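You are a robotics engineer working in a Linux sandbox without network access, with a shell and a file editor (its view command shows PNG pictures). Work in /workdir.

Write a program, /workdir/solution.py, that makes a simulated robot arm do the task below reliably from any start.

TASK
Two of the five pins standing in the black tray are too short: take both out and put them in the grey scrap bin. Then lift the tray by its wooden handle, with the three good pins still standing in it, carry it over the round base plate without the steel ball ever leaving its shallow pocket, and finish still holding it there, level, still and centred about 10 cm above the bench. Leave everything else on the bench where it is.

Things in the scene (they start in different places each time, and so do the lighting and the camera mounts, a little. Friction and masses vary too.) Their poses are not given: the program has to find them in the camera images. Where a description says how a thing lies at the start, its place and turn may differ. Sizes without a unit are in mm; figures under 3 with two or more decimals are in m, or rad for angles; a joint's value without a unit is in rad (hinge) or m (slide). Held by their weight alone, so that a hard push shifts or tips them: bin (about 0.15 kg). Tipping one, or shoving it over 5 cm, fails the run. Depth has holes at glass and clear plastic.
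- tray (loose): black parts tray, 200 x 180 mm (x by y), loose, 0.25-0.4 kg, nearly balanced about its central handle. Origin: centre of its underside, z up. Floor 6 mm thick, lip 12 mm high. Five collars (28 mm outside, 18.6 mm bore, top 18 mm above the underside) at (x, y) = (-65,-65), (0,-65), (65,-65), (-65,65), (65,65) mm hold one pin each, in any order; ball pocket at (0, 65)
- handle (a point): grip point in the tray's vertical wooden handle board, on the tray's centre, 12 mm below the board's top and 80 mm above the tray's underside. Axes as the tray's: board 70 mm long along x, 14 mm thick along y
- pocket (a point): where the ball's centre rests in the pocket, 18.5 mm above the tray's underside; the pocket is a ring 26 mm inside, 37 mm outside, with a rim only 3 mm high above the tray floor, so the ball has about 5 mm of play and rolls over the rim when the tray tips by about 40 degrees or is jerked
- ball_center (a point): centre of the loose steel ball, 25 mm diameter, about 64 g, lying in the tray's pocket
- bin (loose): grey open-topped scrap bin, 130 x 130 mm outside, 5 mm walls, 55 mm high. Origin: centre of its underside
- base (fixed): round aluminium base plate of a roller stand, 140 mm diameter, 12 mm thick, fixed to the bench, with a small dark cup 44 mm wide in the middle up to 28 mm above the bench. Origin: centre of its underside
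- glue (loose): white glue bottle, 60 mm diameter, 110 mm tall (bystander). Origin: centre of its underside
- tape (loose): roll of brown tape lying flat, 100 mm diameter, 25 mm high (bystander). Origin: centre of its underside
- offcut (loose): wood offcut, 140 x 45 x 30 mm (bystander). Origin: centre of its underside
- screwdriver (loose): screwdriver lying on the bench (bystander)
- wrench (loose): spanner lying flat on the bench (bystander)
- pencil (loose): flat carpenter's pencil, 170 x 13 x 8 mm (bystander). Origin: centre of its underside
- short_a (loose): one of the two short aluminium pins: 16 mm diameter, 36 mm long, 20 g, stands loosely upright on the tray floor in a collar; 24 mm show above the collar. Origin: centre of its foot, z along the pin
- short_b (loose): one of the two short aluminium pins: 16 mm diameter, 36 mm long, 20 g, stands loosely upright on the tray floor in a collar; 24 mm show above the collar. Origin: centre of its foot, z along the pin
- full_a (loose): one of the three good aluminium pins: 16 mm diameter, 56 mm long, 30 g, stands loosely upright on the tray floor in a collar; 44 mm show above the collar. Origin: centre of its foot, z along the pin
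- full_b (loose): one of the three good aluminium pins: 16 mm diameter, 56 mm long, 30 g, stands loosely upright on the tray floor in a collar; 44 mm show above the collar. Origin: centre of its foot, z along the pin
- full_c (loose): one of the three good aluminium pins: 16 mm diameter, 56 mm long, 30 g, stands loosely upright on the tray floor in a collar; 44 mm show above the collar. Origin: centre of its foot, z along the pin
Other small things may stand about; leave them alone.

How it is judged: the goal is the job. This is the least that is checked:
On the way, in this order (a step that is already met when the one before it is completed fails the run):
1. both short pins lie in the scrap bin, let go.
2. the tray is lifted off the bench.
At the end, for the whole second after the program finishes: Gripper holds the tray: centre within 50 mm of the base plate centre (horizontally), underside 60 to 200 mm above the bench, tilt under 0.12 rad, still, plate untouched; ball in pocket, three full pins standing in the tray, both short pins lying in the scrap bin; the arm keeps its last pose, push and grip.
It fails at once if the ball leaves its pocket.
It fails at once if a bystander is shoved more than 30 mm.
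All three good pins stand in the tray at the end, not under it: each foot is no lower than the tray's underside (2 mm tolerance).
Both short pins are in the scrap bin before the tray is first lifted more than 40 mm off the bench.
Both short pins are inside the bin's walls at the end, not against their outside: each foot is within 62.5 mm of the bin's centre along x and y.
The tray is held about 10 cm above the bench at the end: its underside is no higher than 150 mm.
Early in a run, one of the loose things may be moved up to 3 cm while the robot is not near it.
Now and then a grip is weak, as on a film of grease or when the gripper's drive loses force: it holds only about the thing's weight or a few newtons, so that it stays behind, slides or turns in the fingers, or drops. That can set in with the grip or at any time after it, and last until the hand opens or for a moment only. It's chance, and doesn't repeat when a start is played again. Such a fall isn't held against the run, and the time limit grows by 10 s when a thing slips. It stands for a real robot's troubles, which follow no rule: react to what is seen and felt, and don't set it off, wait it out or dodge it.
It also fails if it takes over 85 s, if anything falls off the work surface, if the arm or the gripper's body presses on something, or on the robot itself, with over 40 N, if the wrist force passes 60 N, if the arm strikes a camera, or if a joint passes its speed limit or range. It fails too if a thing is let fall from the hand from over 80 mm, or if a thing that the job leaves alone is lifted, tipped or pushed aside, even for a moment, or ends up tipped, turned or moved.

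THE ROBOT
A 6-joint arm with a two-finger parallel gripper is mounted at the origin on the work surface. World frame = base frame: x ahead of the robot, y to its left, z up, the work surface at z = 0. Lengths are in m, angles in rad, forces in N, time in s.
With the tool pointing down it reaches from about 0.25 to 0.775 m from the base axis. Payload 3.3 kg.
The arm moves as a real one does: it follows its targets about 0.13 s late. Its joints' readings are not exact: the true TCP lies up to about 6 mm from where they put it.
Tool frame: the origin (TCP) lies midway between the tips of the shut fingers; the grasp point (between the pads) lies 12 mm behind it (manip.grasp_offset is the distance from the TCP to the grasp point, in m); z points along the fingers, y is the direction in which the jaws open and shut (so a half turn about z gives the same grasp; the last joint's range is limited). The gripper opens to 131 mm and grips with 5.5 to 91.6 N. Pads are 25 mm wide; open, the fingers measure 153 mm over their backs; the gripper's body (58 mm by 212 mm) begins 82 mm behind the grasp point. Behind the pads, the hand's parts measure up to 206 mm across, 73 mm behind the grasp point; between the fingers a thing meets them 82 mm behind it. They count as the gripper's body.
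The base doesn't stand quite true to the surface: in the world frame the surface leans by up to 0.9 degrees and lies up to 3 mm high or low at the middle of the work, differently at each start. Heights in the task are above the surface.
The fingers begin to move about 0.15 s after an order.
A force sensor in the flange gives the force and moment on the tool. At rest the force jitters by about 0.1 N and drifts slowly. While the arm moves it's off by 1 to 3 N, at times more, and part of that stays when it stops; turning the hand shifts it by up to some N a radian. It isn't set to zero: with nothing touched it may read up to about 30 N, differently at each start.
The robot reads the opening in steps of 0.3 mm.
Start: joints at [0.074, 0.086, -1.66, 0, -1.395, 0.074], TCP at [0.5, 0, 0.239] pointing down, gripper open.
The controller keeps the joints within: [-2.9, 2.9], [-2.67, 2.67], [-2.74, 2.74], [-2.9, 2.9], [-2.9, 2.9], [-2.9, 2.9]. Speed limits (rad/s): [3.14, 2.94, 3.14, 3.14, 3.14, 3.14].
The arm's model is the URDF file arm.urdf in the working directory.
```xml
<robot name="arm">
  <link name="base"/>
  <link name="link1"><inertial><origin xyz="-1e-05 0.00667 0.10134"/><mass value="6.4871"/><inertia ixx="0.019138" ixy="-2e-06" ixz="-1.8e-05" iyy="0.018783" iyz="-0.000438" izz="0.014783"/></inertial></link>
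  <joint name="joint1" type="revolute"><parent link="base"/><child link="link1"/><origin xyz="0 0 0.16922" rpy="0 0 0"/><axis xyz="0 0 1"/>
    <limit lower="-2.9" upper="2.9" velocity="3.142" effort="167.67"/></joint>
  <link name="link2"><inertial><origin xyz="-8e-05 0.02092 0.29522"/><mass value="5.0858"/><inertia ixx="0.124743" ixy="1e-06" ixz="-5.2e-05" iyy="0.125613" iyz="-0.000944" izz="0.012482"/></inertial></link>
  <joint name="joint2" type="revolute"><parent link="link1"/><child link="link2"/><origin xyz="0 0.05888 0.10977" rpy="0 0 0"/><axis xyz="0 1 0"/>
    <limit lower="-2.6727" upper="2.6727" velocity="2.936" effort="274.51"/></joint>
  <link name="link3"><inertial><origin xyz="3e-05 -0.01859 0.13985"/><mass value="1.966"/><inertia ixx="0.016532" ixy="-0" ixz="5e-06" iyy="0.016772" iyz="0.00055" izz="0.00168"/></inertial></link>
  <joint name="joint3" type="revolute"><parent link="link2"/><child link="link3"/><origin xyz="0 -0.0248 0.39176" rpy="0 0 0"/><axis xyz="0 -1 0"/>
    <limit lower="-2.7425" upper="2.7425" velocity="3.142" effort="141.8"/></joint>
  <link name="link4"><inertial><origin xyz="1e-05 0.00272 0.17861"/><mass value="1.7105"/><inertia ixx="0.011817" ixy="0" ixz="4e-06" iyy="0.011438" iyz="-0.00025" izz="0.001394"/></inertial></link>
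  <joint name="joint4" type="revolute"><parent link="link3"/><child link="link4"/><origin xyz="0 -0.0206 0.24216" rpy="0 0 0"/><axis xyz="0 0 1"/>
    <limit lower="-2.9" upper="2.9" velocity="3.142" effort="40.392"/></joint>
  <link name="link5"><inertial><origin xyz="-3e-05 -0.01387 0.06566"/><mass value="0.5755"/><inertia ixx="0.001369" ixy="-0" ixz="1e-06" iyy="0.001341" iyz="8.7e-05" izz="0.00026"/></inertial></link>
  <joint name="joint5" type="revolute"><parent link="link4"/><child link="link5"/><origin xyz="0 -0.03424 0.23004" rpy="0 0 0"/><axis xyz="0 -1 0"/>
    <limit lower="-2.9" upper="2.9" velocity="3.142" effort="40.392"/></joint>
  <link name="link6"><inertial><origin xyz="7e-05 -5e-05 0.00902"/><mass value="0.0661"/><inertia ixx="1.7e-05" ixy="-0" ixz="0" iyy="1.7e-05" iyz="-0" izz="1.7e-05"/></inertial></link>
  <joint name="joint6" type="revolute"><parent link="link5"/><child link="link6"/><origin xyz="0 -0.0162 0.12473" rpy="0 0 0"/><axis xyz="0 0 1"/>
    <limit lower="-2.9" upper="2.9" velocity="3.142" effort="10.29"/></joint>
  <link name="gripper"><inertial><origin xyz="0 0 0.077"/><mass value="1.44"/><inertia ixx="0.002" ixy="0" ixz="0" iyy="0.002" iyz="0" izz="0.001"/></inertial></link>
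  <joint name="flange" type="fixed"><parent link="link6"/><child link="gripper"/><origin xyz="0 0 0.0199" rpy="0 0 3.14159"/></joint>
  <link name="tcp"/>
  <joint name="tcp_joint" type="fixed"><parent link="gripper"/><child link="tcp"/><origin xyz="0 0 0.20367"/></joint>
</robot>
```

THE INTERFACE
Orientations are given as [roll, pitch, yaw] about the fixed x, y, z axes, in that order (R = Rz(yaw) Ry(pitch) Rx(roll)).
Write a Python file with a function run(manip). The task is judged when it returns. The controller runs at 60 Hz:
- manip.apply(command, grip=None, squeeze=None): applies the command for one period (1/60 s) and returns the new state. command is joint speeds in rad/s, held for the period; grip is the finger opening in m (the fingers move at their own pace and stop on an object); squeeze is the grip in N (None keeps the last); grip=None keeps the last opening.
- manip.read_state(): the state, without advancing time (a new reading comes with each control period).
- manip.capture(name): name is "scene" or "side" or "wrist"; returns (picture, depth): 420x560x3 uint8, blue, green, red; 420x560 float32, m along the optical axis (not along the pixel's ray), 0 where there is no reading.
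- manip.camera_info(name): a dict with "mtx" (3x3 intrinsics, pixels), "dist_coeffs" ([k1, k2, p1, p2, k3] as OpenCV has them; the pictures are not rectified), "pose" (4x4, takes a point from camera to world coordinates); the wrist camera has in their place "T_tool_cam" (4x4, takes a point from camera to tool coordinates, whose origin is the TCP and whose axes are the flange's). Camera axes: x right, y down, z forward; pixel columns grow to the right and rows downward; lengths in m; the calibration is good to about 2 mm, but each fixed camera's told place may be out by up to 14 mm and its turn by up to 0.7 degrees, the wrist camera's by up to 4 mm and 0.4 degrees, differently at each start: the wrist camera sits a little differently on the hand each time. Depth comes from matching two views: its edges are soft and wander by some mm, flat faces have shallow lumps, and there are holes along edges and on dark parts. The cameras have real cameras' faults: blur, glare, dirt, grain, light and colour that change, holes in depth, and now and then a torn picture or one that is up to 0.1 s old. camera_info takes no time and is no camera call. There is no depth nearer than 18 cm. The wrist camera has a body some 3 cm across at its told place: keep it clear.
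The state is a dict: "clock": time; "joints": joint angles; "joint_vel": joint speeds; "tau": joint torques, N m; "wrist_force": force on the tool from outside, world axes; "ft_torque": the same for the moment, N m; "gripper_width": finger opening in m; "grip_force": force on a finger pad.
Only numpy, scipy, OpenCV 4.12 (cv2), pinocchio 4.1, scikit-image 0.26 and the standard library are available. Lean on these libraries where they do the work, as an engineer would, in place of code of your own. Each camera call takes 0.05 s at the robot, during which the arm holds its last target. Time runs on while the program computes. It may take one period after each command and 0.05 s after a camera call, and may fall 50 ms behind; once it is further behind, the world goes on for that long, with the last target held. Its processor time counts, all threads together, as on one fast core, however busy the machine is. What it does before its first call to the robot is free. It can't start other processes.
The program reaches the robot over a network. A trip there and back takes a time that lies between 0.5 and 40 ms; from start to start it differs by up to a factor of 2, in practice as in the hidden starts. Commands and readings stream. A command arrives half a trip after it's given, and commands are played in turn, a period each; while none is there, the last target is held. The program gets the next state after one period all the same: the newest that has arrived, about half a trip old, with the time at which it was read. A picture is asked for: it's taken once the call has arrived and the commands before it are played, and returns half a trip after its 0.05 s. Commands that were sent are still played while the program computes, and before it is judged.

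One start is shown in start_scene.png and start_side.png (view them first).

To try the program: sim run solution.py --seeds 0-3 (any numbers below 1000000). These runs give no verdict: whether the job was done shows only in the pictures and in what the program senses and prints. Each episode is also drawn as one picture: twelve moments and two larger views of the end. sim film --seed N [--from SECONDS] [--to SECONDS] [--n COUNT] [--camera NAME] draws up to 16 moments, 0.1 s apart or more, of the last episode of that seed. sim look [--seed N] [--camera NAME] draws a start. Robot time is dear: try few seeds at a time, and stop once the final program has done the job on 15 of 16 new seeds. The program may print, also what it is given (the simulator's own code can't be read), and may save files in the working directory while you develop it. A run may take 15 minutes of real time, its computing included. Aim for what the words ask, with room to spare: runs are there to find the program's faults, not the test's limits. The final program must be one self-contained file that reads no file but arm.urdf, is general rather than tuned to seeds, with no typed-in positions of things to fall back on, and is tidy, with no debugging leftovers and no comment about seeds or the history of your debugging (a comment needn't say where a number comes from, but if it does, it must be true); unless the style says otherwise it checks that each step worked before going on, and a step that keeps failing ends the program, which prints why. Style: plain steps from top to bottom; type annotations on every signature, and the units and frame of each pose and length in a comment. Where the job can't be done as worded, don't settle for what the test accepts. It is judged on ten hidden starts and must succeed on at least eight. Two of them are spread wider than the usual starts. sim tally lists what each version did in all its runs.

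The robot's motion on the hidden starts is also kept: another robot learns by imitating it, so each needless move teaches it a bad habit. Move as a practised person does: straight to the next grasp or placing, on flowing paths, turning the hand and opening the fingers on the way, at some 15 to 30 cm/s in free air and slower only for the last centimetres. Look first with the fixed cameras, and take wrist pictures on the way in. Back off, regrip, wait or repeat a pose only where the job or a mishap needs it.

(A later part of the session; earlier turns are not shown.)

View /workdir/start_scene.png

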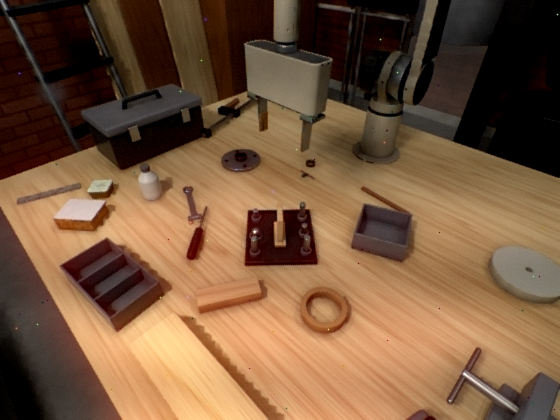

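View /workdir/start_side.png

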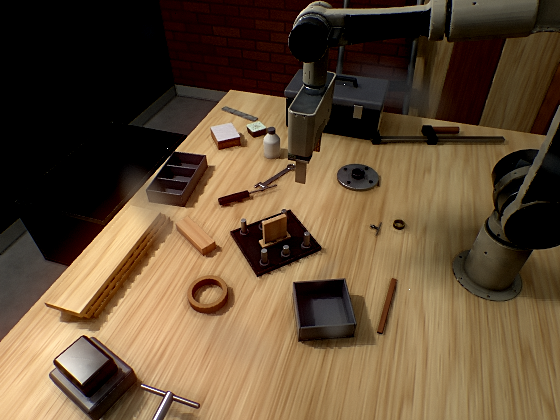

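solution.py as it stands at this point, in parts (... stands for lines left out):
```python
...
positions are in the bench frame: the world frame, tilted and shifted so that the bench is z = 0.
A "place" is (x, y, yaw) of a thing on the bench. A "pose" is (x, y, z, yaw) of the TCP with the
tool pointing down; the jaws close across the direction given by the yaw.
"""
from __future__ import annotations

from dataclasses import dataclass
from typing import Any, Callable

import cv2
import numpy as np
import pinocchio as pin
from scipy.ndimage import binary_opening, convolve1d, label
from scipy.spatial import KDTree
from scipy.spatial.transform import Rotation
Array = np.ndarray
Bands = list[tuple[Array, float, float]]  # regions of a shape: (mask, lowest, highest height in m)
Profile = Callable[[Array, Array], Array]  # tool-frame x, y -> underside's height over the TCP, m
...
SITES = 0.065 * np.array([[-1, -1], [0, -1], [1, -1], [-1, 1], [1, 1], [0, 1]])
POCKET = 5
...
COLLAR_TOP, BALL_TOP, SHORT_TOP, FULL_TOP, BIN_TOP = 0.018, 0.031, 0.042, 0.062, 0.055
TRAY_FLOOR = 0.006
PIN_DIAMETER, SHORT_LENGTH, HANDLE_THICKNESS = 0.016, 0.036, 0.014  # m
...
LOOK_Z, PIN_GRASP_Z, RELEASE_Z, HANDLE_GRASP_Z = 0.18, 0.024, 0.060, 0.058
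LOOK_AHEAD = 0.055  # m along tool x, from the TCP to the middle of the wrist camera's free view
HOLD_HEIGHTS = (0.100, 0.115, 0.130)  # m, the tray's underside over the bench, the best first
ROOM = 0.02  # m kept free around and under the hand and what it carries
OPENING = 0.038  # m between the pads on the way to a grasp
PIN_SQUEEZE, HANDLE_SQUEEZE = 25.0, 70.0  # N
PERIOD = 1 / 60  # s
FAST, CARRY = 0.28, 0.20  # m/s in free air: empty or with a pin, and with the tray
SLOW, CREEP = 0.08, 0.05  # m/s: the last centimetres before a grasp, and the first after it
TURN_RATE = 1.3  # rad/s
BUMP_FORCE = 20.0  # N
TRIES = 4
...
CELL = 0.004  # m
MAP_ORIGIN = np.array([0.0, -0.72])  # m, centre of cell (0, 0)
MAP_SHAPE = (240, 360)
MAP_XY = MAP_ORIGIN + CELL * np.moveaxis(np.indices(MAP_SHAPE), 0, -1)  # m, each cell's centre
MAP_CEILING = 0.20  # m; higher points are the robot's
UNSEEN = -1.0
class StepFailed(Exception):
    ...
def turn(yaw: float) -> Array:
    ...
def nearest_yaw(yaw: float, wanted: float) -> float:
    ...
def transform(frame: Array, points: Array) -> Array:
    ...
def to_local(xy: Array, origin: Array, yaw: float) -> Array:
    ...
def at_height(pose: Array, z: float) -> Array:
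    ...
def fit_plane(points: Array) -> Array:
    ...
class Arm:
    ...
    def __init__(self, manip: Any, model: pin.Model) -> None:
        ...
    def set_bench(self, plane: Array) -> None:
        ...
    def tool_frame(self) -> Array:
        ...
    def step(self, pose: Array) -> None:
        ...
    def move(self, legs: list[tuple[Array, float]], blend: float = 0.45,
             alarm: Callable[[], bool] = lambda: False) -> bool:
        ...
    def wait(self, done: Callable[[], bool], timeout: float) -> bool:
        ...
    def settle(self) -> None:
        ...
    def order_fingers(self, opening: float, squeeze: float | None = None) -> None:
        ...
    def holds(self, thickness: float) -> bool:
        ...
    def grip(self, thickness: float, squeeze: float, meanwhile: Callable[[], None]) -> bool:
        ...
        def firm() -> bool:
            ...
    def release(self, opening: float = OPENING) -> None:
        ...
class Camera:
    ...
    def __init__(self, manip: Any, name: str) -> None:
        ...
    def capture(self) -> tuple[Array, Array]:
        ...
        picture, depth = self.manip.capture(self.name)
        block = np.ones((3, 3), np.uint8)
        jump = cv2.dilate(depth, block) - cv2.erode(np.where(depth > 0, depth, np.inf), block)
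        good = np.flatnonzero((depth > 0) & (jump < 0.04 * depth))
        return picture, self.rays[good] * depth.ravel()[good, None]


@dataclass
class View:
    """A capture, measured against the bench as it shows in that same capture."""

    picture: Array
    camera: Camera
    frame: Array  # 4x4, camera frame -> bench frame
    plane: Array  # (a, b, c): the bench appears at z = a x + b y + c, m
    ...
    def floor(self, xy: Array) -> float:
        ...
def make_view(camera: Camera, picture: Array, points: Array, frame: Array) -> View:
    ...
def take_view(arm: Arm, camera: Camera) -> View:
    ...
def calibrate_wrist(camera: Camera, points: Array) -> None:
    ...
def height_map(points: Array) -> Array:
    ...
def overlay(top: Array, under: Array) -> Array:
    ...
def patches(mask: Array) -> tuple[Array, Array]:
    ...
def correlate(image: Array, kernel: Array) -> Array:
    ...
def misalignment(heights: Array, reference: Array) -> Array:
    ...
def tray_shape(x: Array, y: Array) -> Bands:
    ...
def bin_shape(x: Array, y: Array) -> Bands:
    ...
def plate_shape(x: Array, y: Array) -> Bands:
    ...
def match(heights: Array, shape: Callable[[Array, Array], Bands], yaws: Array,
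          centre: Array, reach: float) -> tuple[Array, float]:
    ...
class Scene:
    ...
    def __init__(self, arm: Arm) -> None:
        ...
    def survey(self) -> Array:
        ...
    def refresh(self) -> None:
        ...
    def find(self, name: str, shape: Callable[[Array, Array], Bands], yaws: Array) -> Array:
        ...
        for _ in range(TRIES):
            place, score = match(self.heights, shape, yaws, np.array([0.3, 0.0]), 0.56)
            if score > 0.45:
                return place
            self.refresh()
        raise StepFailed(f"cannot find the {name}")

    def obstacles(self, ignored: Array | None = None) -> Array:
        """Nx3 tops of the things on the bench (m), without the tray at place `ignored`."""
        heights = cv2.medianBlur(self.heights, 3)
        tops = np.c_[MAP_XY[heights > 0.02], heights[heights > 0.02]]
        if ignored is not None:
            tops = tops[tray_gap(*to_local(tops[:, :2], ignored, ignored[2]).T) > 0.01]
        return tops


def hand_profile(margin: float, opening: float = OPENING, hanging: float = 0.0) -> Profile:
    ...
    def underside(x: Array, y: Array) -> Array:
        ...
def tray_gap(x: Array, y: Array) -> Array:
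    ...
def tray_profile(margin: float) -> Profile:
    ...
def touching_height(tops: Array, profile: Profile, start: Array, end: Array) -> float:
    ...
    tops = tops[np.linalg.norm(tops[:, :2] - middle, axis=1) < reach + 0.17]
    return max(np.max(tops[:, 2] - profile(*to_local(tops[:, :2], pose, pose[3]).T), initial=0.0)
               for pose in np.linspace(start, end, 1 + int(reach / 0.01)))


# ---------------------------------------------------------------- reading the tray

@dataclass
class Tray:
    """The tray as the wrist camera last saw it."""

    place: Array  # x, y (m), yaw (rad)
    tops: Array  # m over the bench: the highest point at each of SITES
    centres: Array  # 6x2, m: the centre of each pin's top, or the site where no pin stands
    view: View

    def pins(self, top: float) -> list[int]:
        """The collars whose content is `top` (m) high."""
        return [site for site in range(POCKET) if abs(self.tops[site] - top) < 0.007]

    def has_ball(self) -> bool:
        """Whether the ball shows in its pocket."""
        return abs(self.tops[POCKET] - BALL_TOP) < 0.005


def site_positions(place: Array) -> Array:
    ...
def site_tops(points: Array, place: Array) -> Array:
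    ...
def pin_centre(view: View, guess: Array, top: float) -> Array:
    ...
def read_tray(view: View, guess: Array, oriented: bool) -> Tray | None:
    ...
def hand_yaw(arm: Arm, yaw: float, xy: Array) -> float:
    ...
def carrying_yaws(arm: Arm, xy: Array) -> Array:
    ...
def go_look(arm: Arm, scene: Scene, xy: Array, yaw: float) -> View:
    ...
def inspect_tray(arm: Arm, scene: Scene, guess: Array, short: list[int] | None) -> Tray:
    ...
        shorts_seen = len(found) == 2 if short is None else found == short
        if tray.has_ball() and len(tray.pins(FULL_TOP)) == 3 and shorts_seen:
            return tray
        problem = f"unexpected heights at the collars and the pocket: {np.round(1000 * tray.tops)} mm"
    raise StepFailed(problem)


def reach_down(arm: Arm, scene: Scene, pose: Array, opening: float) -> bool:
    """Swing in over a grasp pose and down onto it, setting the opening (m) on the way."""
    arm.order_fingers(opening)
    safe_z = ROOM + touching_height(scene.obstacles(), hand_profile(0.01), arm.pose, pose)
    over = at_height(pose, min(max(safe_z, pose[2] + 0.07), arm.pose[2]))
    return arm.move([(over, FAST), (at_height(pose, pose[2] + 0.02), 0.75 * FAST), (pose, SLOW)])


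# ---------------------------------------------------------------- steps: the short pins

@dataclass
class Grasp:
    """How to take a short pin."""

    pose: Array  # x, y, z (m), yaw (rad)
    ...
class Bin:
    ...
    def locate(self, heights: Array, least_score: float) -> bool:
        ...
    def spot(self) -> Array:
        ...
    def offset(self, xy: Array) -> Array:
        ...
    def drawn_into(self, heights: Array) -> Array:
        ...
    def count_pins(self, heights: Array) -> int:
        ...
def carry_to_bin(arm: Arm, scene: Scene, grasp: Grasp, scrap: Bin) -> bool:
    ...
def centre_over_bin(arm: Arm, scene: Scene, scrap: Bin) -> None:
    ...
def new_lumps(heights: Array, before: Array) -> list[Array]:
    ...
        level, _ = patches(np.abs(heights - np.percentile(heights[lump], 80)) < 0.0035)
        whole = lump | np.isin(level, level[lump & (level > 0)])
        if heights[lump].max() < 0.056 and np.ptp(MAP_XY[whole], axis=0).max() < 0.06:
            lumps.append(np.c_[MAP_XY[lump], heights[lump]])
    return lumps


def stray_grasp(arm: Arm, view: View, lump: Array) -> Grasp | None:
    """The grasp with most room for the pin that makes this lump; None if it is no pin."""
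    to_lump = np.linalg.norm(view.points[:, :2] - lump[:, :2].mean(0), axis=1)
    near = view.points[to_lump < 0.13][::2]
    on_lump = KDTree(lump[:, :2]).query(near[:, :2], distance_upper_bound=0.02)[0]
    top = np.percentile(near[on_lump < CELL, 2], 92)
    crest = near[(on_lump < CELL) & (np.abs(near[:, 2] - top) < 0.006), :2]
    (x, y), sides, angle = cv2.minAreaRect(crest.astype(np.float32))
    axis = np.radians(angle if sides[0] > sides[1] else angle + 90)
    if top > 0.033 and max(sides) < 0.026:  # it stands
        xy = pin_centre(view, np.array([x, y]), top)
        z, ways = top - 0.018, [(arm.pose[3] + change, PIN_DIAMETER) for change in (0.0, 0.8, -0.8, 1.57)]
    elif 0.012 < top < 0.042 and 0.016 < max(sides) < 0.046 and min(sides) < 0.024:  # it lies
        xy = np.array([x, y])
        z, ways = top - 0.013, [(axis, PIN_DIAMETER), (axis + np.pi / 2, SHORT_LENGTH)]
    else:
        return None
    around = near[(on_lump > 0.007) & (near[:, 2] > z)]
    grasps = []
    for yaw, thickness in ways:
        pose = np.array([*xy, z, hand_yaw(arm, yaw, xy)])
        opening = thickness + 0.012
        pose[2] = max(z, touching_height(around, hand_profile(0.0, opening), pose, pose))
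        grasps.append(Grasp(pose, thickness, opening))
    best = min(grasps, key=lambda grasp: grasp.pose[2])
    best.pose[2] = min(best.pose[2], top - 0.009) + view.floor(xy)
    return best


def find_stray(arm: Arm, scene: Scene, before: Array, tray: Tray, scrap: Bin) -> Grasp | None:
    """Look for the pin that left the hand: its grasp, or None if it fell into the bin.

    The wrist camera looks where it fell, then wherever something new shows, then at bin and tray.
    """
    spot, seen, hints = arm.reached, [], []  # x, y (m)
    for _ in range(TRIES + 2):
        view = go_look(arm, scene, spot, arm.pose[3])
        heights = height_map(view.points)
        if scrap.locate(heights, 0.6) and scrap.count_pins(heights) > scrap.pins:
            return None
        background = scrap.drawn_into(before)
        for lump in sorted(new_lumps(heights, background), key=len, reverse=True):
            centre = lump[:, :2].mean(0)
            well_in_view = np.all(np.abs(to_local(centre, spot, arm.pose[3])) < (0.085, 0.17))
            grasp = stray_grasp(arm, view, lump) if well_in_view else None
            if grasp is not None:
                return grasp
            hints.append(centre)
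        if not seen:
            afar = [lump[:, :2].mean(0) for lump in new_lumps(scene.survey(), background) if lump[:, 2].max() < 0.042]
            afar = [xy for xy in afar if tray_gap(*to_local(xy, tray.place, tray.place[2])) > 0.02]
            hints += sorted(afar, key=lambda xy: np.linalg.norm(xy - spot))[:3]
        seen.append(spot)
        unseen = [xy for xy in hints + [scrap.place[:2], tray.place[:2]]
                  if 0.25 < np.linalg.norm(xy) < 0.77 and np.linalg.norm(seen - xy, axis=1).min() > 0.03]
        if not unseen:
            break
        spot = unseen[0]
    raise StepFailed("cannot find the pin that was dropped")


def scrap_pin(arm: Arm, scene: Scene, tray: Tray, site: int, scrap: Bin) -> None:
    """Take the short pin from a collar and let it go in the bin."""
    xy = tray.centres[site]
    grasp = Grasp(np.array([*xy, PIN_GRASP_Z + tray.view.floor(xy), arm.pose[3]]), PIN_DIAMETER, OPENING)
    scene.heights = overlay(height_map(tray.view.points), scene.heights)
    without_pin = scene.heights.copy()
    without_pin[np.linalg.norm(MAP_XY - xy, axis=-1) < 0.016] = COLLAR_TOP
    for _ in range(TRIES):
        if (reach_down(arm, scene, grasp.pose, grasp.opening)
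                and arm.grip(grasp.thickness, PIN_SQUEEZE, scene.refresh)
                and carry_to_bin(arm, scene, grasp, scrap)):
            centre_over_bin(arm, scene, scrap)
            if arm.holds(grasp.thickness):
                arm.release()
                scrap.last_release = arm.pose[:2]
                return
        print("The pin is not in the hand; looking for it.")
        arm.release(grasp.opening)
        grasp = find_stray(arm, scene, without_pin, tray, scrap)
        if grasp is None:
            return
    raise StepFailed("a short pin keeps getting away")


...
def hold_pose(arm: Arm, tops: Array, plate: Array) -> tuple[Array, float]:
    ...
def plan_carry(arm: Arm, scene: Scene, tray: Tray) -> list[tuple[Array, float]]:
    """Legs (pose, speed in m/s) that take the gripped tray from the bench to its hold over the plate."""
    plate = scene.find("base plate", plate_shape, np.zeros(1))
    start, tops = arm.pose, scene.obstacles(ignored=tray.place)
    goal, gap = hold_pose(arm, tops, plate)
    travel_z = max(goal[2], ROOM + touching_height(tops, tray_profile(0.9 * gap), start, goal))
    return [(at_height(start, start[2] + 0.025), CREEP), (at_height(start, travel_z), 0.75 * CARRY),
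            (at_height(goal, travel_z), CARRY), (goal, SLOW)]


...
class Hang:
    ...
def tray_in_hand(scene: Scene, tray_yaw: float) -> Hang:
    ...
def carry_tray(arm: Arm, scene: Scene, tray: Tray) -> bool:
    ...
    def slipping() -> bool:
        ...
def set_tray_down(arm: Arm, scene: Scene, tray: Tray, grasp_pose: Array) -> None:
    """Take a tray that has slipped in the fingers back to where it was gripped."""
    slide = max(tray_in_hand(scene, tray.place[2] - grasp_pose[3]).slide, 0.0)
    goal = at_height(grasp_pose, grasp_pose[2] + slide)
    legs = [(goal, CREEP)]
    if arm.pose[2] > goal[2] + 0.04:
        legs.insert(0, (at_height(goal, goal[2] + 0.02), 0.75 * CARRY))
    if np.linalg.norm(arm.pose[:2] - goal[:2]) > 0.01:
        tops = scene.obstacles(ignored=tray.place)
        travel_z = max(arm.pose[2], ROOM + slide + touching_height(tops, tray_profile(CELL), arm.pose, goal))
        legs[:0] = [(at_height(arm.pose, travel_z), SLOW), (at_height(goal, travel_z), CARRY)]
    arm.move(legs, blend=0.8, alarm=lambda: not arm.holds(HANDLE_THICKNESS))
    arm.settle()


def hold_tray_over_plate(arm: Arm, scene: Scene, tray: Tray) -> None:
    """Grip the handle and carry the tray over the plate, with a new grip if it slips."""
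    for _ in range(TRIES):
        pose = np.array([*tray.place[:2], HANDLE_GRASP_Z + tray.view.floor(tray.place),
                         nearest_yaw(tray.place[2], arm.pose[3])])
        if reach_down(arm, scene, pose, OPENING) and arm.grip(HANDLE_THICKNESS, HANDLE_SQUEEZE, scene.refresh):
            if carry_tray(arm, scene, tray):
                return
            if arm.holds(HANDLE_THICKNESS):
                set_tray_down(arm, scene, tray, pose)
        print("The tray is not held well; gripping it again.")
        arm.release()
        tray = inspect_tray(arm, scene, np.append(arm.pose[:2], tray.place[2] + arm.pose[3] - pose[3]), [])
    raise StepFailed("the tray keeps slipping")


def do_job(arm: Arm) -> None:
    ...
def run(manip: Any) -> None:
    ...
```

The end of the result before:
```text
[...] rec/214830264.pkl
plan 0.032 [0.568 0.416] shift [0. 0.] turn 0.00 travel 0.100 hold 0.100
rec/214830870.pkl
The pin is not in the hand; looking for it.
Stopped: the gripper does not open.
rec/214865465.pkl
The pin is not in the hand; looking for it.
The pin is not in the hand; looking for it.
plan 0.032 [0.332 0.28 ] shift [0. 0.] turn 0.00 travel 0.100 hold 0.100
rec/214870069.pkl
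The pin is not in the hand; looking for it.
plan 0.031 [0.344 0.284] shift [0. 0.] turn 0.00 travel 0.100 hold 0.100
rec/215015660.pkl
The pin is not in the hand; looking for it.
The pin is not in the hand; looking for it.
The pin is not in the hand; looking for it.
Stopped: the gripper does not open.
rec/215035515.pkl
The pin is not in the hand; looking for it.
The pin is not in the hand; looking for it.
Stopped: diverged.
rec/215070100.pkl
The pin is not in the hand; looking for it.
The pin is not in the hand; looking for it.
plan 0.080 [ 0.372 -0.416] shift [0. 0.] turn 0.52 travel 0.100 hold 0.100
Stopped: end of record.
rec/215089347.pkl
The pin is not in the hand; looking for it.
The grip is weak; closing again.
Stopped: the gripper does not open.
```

```bash
cd /workdir; cat > ed.py <<'E'
s=open('solution.py').read()
def rep(a,b):
    global s
    assert s.count(a)==1,(s.count(a),a); s=s.replace(a,b)
rep('''        background = scrap.drawn_into(before)
''','''        background = np.where(tray.gap(MAP_XY) < CELL, before, scrap.drawn_into(before))
''')
rep("tray_gap(*to_local(xy, tray.place, tray.place[2])) > 0.02","tray.gap(xy) > 0.02")
rep('''    def has_ball(''','''    def gap(self, xy: Array) -> Array:
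        """How far (m) bench points (m) lie outside the tray's outline."""
        local = to_local(xy, self.place, self.place[2])
        return tray_gap(local[..., 0], local[..., 1])

    def has_ball(''')
rep("0.016 < max(sides) < 0.046 and min(sides) < 0.024:","max(0.018, 1.3 * min(sides)) < max(sides) < 0.046:")
rep('''    def obstacles(self, ignored: Array | None = None) -> Array:
        """Nx3 tops of the things on the bench (m), without the tray at place `ignored`."""''','''    def obstacles(self, without: Tray | None = None) -> Array:
        """Nx3 tops (m) of the things on the bench; the tray can be left out."""''')
rep('''        if ignored is not None:
            tops = tops[tray_gap(*to_local(tops[:, :2], ignored, ignored[2]).T) > 0.01]
        return tops''','''        return tops if without is None else tops[without.gap(tops[:, :2]) > 0.01]''')
s=s.replace("ignored=tray.place","without=tray")
open('solution.py','w').write(s)
E
python3 ed.py; sed -i "s/_st\['left'\]=22/_st['left']=22 if k=='z' else 7/" inj.txt; source inj.sh; inj "{0:('d',0.2),2:('b',0.14)}" 13-14 | grep -v -E "bin False|read_tray";  inj "{0:('d',0.003),2:('d',0.12),'tray':'stay'}" 16-17| grep -v -E "bin False|read_tray"
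```

```text
seed 13: ran (31.9 s, 0.46 s of it while the program computed)
  peaks (forces smoothed over 0.04 s; joint_speed as a share of its limit): {'wrist_N': 12.45, 'joint_speed': 0.53}
  printed:
    INJECT d 0.2 [ 0.449   0.1188  0.1349 -0.5236] 4.8083
    The pin is not in the hand; looking for it.
    lump 43 [0.4169 0.0896 0.0151] 0.017517458647489548 Grasp(pose=array([ 0.4162,  0.0899,  0.0036, -1.5903]), thickness=0.016, opening=0.028)
    5.64-6.47 find_stray Grasp(pose=array([ 0.4162,  0.0899,  0.0036, -1.5903]), thickness=0.016, opening=0.028)
    INJECT b 0.14 [ 0.4501  0.1122  0.1359 -0.4861] 15.8417
    The pin is not in the hand; looking for it.
    lump 35 [0.3754 0.1429 0.0153] 0.018169676885008812 Grasp(pose=array([ 0.3739,  0.1451,  0.0073, -0.085 ]), thickness=0.016, opening=0.028)
    16.68-17.53 find_stray Grasp(pose=array([ 0.3739,  0.1451,  0.0073, -0.085 ]), thickness=0.016, opening=0.028)
    The pin is not in the hand; looking for it.
    lump 31 [0.3756 0.1396 0.0152] 0.017930960282683372 Grasp(pose=array([ 0.3746,  0.1426,  0.0074, -0.0846]), thickness=0.016, opening=0.028)
    19.27-20.65 find_stray Grasp(pose=array([ 0.3746,  0.1426,  0.0074, -0.0846]), thickness=0.016, opening=0.028)
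    27.33-27.33 plan_carry (np.float64(0.158), array([ 0.536 , -0.252 ,  0.1582, -0.5171]))
    28.00-28.07 tray_in_hand Hang(slide=np.float64(-8.511089662379453e-05), tilt=np.float64(0.005772870202183799), ball_seen=np.True_)
    30.48-30.54 tray_in_hand Hang(slide=np.float64(5.429842376964561e-06), tilt=np.float64(0.004959782149324208), ball_seen=np.True_)
    Done: the short pins are in the bin and the tray is held over the plate.
    rec/215227125.pkl t=30.5
seed 14: stopped at 20.12 s: the force at the wrist passed 60 N (20.12 s, 0.4 s of it while the program computed)
  peaks (forces smoothed over 0.04 s; joint_speed as a share of its limit): {'wrist_N': 77.12, 'joint_speed': 0.42}
  printed:
    INJECT d 0.2 [ 0.5591  0.128   0.0896 -0.3491] 4.8
    The pin is not in the hand; looking for it.
    lump 48 [0.5612 0.2015 0.0148] 0.0177018865942955 Grasp(pose=array([0.5616, 0.2015, 0.0016, 1.4374]), thickness=0.016, opening=0.028)
    5.63-6.68 find_stray Grasp(pose=array([0.5616, 0.2015, 0.0016, 1.4374]), thickness=0.016, opening=0.028)
    INJECT b 0.14 [ 0.5312  0.2216  0.0906 -0.3319] 16.925
    The pin is not in the hand; looking for it.
    lump 30 [0.5748 0.2725 0.015 ] 0.01769721880555153 Grasp(pose=array([ 0.5742,  0.2748,  0.0052, -1.3161]), thickness=0.036, opening=0.048)
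    17.76-18.86 find_stray Grasp(pose=array([ 0.5742,  0.2748,  0.0052, -1.3161]), thickness=0.036, opening=0.048)
2 run
seed 16: ran (35.55 s, 0.48 s of it while the program computed)
  peaks (forces smoothed over 0.04 s; joint_speed as a share of its limit): {'wrist_N': 6.05, 'joint_speed': 0.43}
  printed:
    INJECT d 0.003 [ 0.649  -0.033   0.0674  0.3532] 3.825
    The pin is not in the hand; looking for it.
    lump 45 [ 0.6367 -0.0885  0.0146] 0.017265422269701958 Grasp(pose=array([ 0.6365, -0.0874,  0.0033,  1.214 ]), thickness=0.016, opening=0.028)
    4.66-5.62 find_stray Grasp(pose=array([ 0.6365, -0.0874,  0.0033,  1.214 ]), thickness=0.016, opening=0.028)
    INJECT d 0.12 [ 0.5243 -0.1858  0.091   0.4175] 14.9833
    The pin is not in the hand; looking for it.
    lump 43 [ 0.5248 -0.2557  0.0146] 0.017785122618079185 Grasp(pose=array([ 0.5245, -0.2551,  0.0021, -1.6016]), thickness=0.016, opening=0.028)
    15.82-16.85 find_stray Grasp(pose=array([ 0.5245, -0.2551,  0.0021, -1.6016]), thickness=0.016, opening=0.028)
    25.36-25.36 plan_carry (np.float64(0.158), array([0.58  , 0.408 , 0.158 , 0.2466]))
    INJECT tray
    26.02-26.08 tray_in_hand Hang(slide=np.float64(0.012634581082979424), tilt=np.float64(0.00346136808949348), ball_seen=np.True_)
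    26.57-26.63 tray_in_hand Hang(slide=np.float64(0.022418019758914116), tilt=np.float64(0.003465728608467574), ball_seen=np.True_)
    The tray is not held well; gripping it again.
    30.38-30.38 plan_carry (np.float64(0.158), array([0.58  , 0.408 , 0.1577, 0.2448]))
    31.04-31.11 tray_in_hand Hang(slide=np.float64(0.0010570235080545306), tilt=np.float64(0.0030283843233471913), ball_seen=np.True_)
    34.08-34.14 tray_in_hand Hang(slide=np.float64(0.0010812141898566005), tilt=np.float64(0.0037165990493921294), ball_seen=np.True_)
    Done: the short pins are in the bin and the tray is held over the plate.
    rec/215268719.pkl t=34.1
seed 17: ran (35.74 s, 0.42 s of it while the program computed)
  peaks (forces smoothed over 0.04 s; joint_speed as a share of its limit): {'wrist_N': 5.84, 'joint_speed': 0.44}
  printed:
    INJECT d 0.003 [ 0.6391 -0.0623  0.0673  1.3963] 4.4833
    The pin is not in the hand; looking for it.
    lump 46 [ 0.6105 -0.133   0.0144] 0.017255743965506554 Grasp(pose=array([ 0.6107, -0.1325,  0.0031,  1.376 ]), thickness=0.016, opening=0.028)
    5.32-6.32 find_stray Grasp(pose=array([ 0.6107, -0.1325,  0.0031,  1.376 ]), thickness=0.016, opening=0.028)
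    INJECT d 0.12 [ 0.504  -0.1606  0.0914  1.4148] 15.2417
    The pin is not in the hand; looking for it.
    lump 29 [ 0.5119 -0.2277  0.0153] 0.018097832798957825 Grasp(pose=array([ 0.515 , -0.2289,  0.0072, -1.2847]), thickness=0.016, opening=0.028)
    16.07-17.01 find_stray Grasp(pose=array([ 0.515 , -0.2289,  0.0072, -1.2847]), thickness=0.016, opening=0.028)
    26.27-26.27 plan_carry (np.float64(0.158), array([ 0.468 ,  0.236 ,  0.1581, -1.744 ]))
    INJECT tray
    26.94-27.01 tray_in_hand Hang(slide=np.float64(0.012288254955301312), tilt=np.float64(0.0040556009087625465), ball_seen=np.True_)
    27.49-27.56 tray_in_hand Hang(slide=np.float64(0.021818192995829128), tilt=np.float64(0.002852596674770811), ball_seen=np.True_)
    The tray is not held well; gripping it again.
    31.34-31.34 plan_carry (np.float64(0.158), array([ 0.472 ,  0.236 ,  0.1585, -1.7487]))
    32.01-32.08 tray_in_hand Hang(slide=np.float64(0.0012595831770958344), tilt=np.float64(0.006433791604517242), ball_seen=np.True_)
    34.31-34.38 tray_in_hand Hang(slide=np.float64(0.0012407974992323005), tilt=np.float64(0.0060541495337968565), ball_seen=np.True_)
    Done: the short pins are in the bin and the tray is held over the plate.
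    rec/215271132.pkl t=34.4
2 run
```

```bash
cd /workdir; sim film --seed 14 --from 18.8 --to 20.1 --n 6 --camera wrist; sim film --seed 13 --from 17.5 --to 22.5 --n 12 --camera wrist; ls -t pics | head -3
```

```text
picture: /workdir/pics/part_0_14.png
picture: /workdir/pics/part_1_13.png
part_1_13.png
part_0_14.png
film_28_17.png
```

View /workdir/pics/part_0_14.png

View /workdir/pics/part_1_13.png

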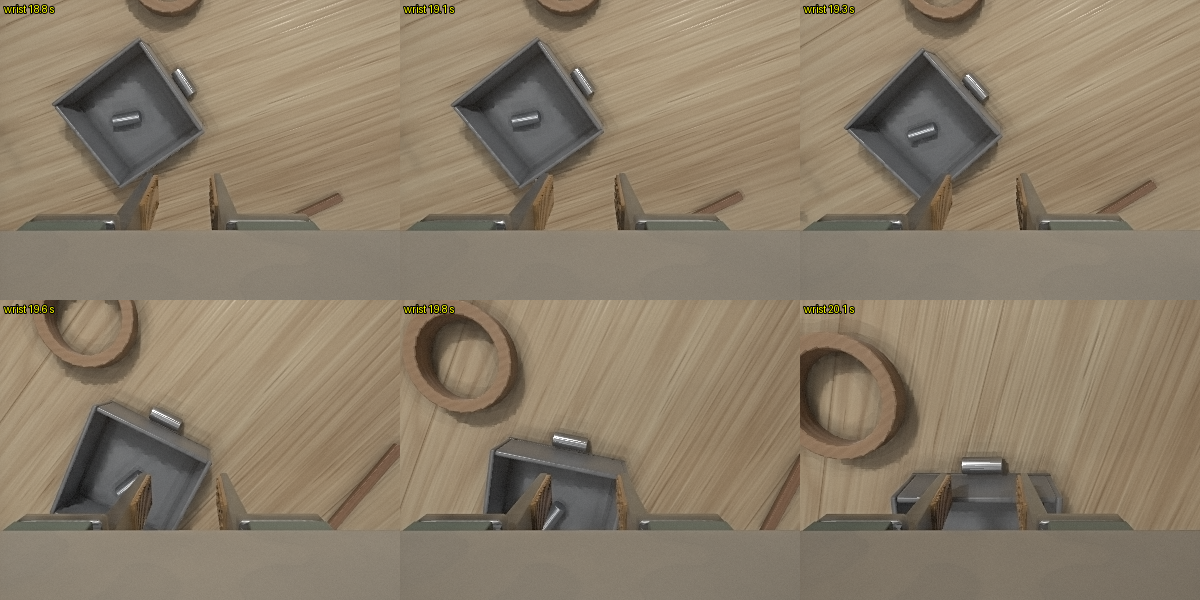

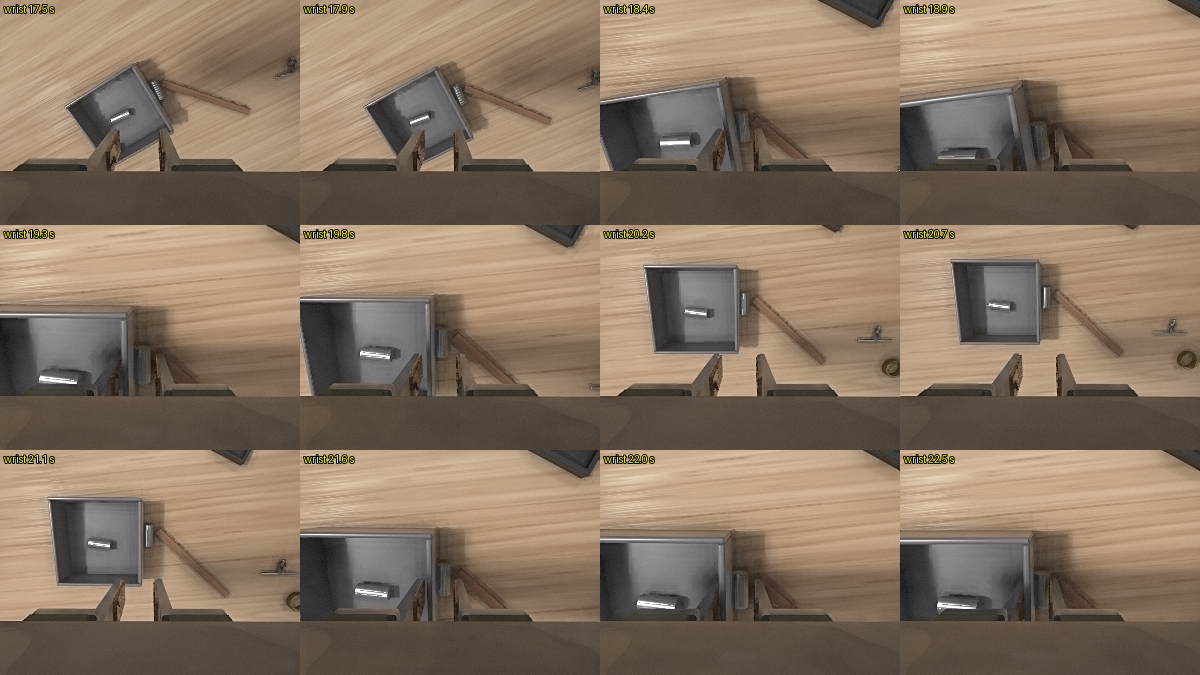

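```bash
cd /workdir; cat > ed.py <<'E'
s=open('solution.py').read()
def rep(a,b):
    global s
    assert s.count(a)==1,(s.count(a),a); s=s.replace(a,b)
def between(a,b,new):
    global s
    i=s.index(a); j=s.index(b,i); s=s[:i]+new+s[j:]
between('def stray_grasp','def find_stray','''def stray_grasp(arm: Arm, view: View, lump: Array) -> Grasp | None:
    """A grasp, clear of its neighbours, for the pin that makes this lump; None if it is no pin."""
    near = view.points[np.linalg.norm(view.points[:, :2] - lump[:, :2].mean(0), axis=1) < 0.13]
    to_lump = KDTree(lump[:, :2]).query(near[:, :2], distance_upper_bound=0.02)[0]
    top = np.percentile(near[to_lump < CELL, 2], 85)
    crest = near[(to_lump < CELL) & (np.abs(near[:, 2] - top) < 0.005), :2]
    centre, sides, angle = cv2.minAreaRect(crest.astype(np.float32))
    xy, axis = np.array(centre), np.radians(angle if sides[0] > sides[1] else angle + 90)
    if top > 0.033 and max(sides) < 0.026:  # it stands
        xy = pin_centre(view, xy, top)
        z, slides = top - 0.018, (0.0, 0.005, -0.005)
        ways = [(arm.pose[3] + change, PIN_DIAMETER) for change in (0.0, 0.5, -0.5, 1.0, -1.0, 1.57)]
    elif 0.012 < top < 0.042 and max(0.018, 1.3 * min(sides)) < max(sides) < 0.046:  # it lies
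        z, slides = top - 0.012, (0.0, 0.006, -0.006, 0.009, -0.009, 0.012, -0.012)
        ways = [(axis, PIN_DIAMETER), (axis + np.pi / 2, SHORT_LENGTH)]
    else:
        return None

    # Try it by its sides, then by its ends, with the pads slid (m along tool x) away from what is near.
    neighbours = near[((to_lump > 0.007) & (near[:, 2] > z - 0.001)) | (near[:, 2] > top + 0.004)]
    for margin in (0.004, 0.0):  # m
        for (yaw, thickness), slide in product(ways, slides):
            pose = np.array([*(xy + turn(yaw) @ (slide, 0.0)), z, hand_yaw(arm, yaw, xy)])
            opening = thickness + 0.012
            pose[2] = max(z, 0.001 + touching_height(neighbours, hand_profile(margin, opening), pose, pose))
            if pose[2] < z + 0.003:
                return Grasp(at_height(pose, pose[2] + view.floor(xy)), thickness, opening, approach=0.07)
    raise StepFailed("the dropped pin lies where the fingers have no room")


''')
between('def reach_down','# ---------------------------------------------------------------- steps: the short','''@dataclass
class Grasp:
    """How to take hold of a thing."""

    pose: Array  # x, y, z (m), yaw (rad)
    thickness: float  # m between the pads once they hold it
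    opening: float = OPENING  # m between the pads on the way in
    approach: float = 0.02  # m: the last stretch, which is taken slowly


def take_hold(arm: Arm, scene: Scene, grasp: Grasp, squeeze: float) -> bool:
    """Swing in over a grasp, come down and close with `squeeze` (N); True if the thing is held."""
    arm.order_fingers(grasp.opening)
    near = at_height(grasp.pose, grasp.pose[2] + grasp.approach)
    safe_z = ROOM + touching_height(scene.obstacles(), hand_profile(0.01), arm.pose, near)
    over = at_height(near, min(max(safe_z, near[2] + 0.05), arm.pose[2]))
    return (arm.move([(over, FAST), (near, 0.75 * FAST), (grasp.pose, SLOW)])
            and arm.grip(grasp.thickness, squeeze, meanwhile=scene.refresh))


''')
between('''@dataclass
class Grasp:
    """How to take a short''','@dataclass\nclass Bin','')
rep("PIN_DIAMETER, OPENING)","PIN_DIAMETER)")
rep('''        if (reach_down(arm, scene, grasp.pose, grasp.opening)
                and arm.grip(grasp.thickness, PIN_SQUEEZE, scene.refresh)
                and carry_to_bin(arm, scene, grasp, scrap)):''','''        if take_hold(arm, scene, grasp, PIN_SQUEEZE) and carry_to_bin(arm, scene, grasp, scrap):''')
rep("if reach_down(arm, scene, pose, OPENING) and arm.grip(HANDLE_THICKNESS, HANDLE_SQUEEZE, scene.refresh):","if take_hold(arm, scene, Grasp(pose, HANDLE_THICKNESS), HANDLE_SQUEEZE):")
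rep("from typing","from itertools import product\nfrom typing")
open('solution.py','w').write(s)
E
python3 ed.py; source inj.sh; inj "{0:('b',0.16),2:('b',0.14)}" 13-14 | grep -v -E "bin False|read_tray"
```

```text
seed 13: ran (7.73 s, 0.36 s of it while the program computed)
  peaks (forces smoothed over 0.04 s; joint_speed as a share of its limit): {'wrist_N': 2.44, 'joint_speed': 0.44}
  printed:
    INJECT b 0.16 [ 0.4627  0.0991  0.1353 -0.5236] 4.7167
    The pin is not in the hand; looking for it.
    Stopped: the dropped pin lies where the fingers have no room.
    rec/215334054.pkl t=6.4
seed 14: ran (31.9 s, 0.49 s of it while the program computed)
  peaks (forces smoothed over 0.04 s; joint_speed as a share of its limit): {'wrist_N': 6.04, 'joint_speed': 0.44}
  printed:
    INJECT b 0.16 [ 0.5581  0.1981  0.0894 -0.3491] 5.0417
    The pin is not in the hand; looking for it.
    lump 42 [0.5985 0.2588 0.0148] 0.017751796171069145 Grasp(pose=array([0.5986, 0.2596, 0.0017, 1.5004]), thickness=0.016, opening=0.028, approach=0.07)
    5.88-6.94 find_stray Grasp(pose=array([0.5986, 0.2596, 0.0017, 1.5004]), thickness=0.016, opening=0.028, approach=0.07)
    The pin is not in the hand; looking for it.
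    lump 18 [ 0.4351 -0.0336  0.0412] 0.04427504539489746 Grasp(pose=array([ 0.4352, -0.0334,  0.0238, -0.3319]), thickness=0.016, opening=0.028, approach=0.07)
    17.20-18.27 find_stray Grasp(pose=array([ 0.4352, -0.0334,  0.0238, -0.3319]), thickness=0.016, opening=0.028, approach=0.07)
    27.11-27.11 plan_carry (np.float64(0.158), array([ 0.372 , -0.412 ,  0.1582,  0.3446]))
    27.77-27.84 tray_in_hand Hang(slide=np.float64(0.0003058864462145627), tilt=np.float64(0.003717171418500052), ball_seen=np.True_)
    30.48-30.54 tray_in_hand Hang(slide=np.float64(0.0003521957506018329), tilt=np.float64(0.0029897716587158735), ball_seen=np.True_)
    Done: the short pins are in the bin and the tray is held over the plate.
    rec/215366456.pkl t=30.5
2 run
```

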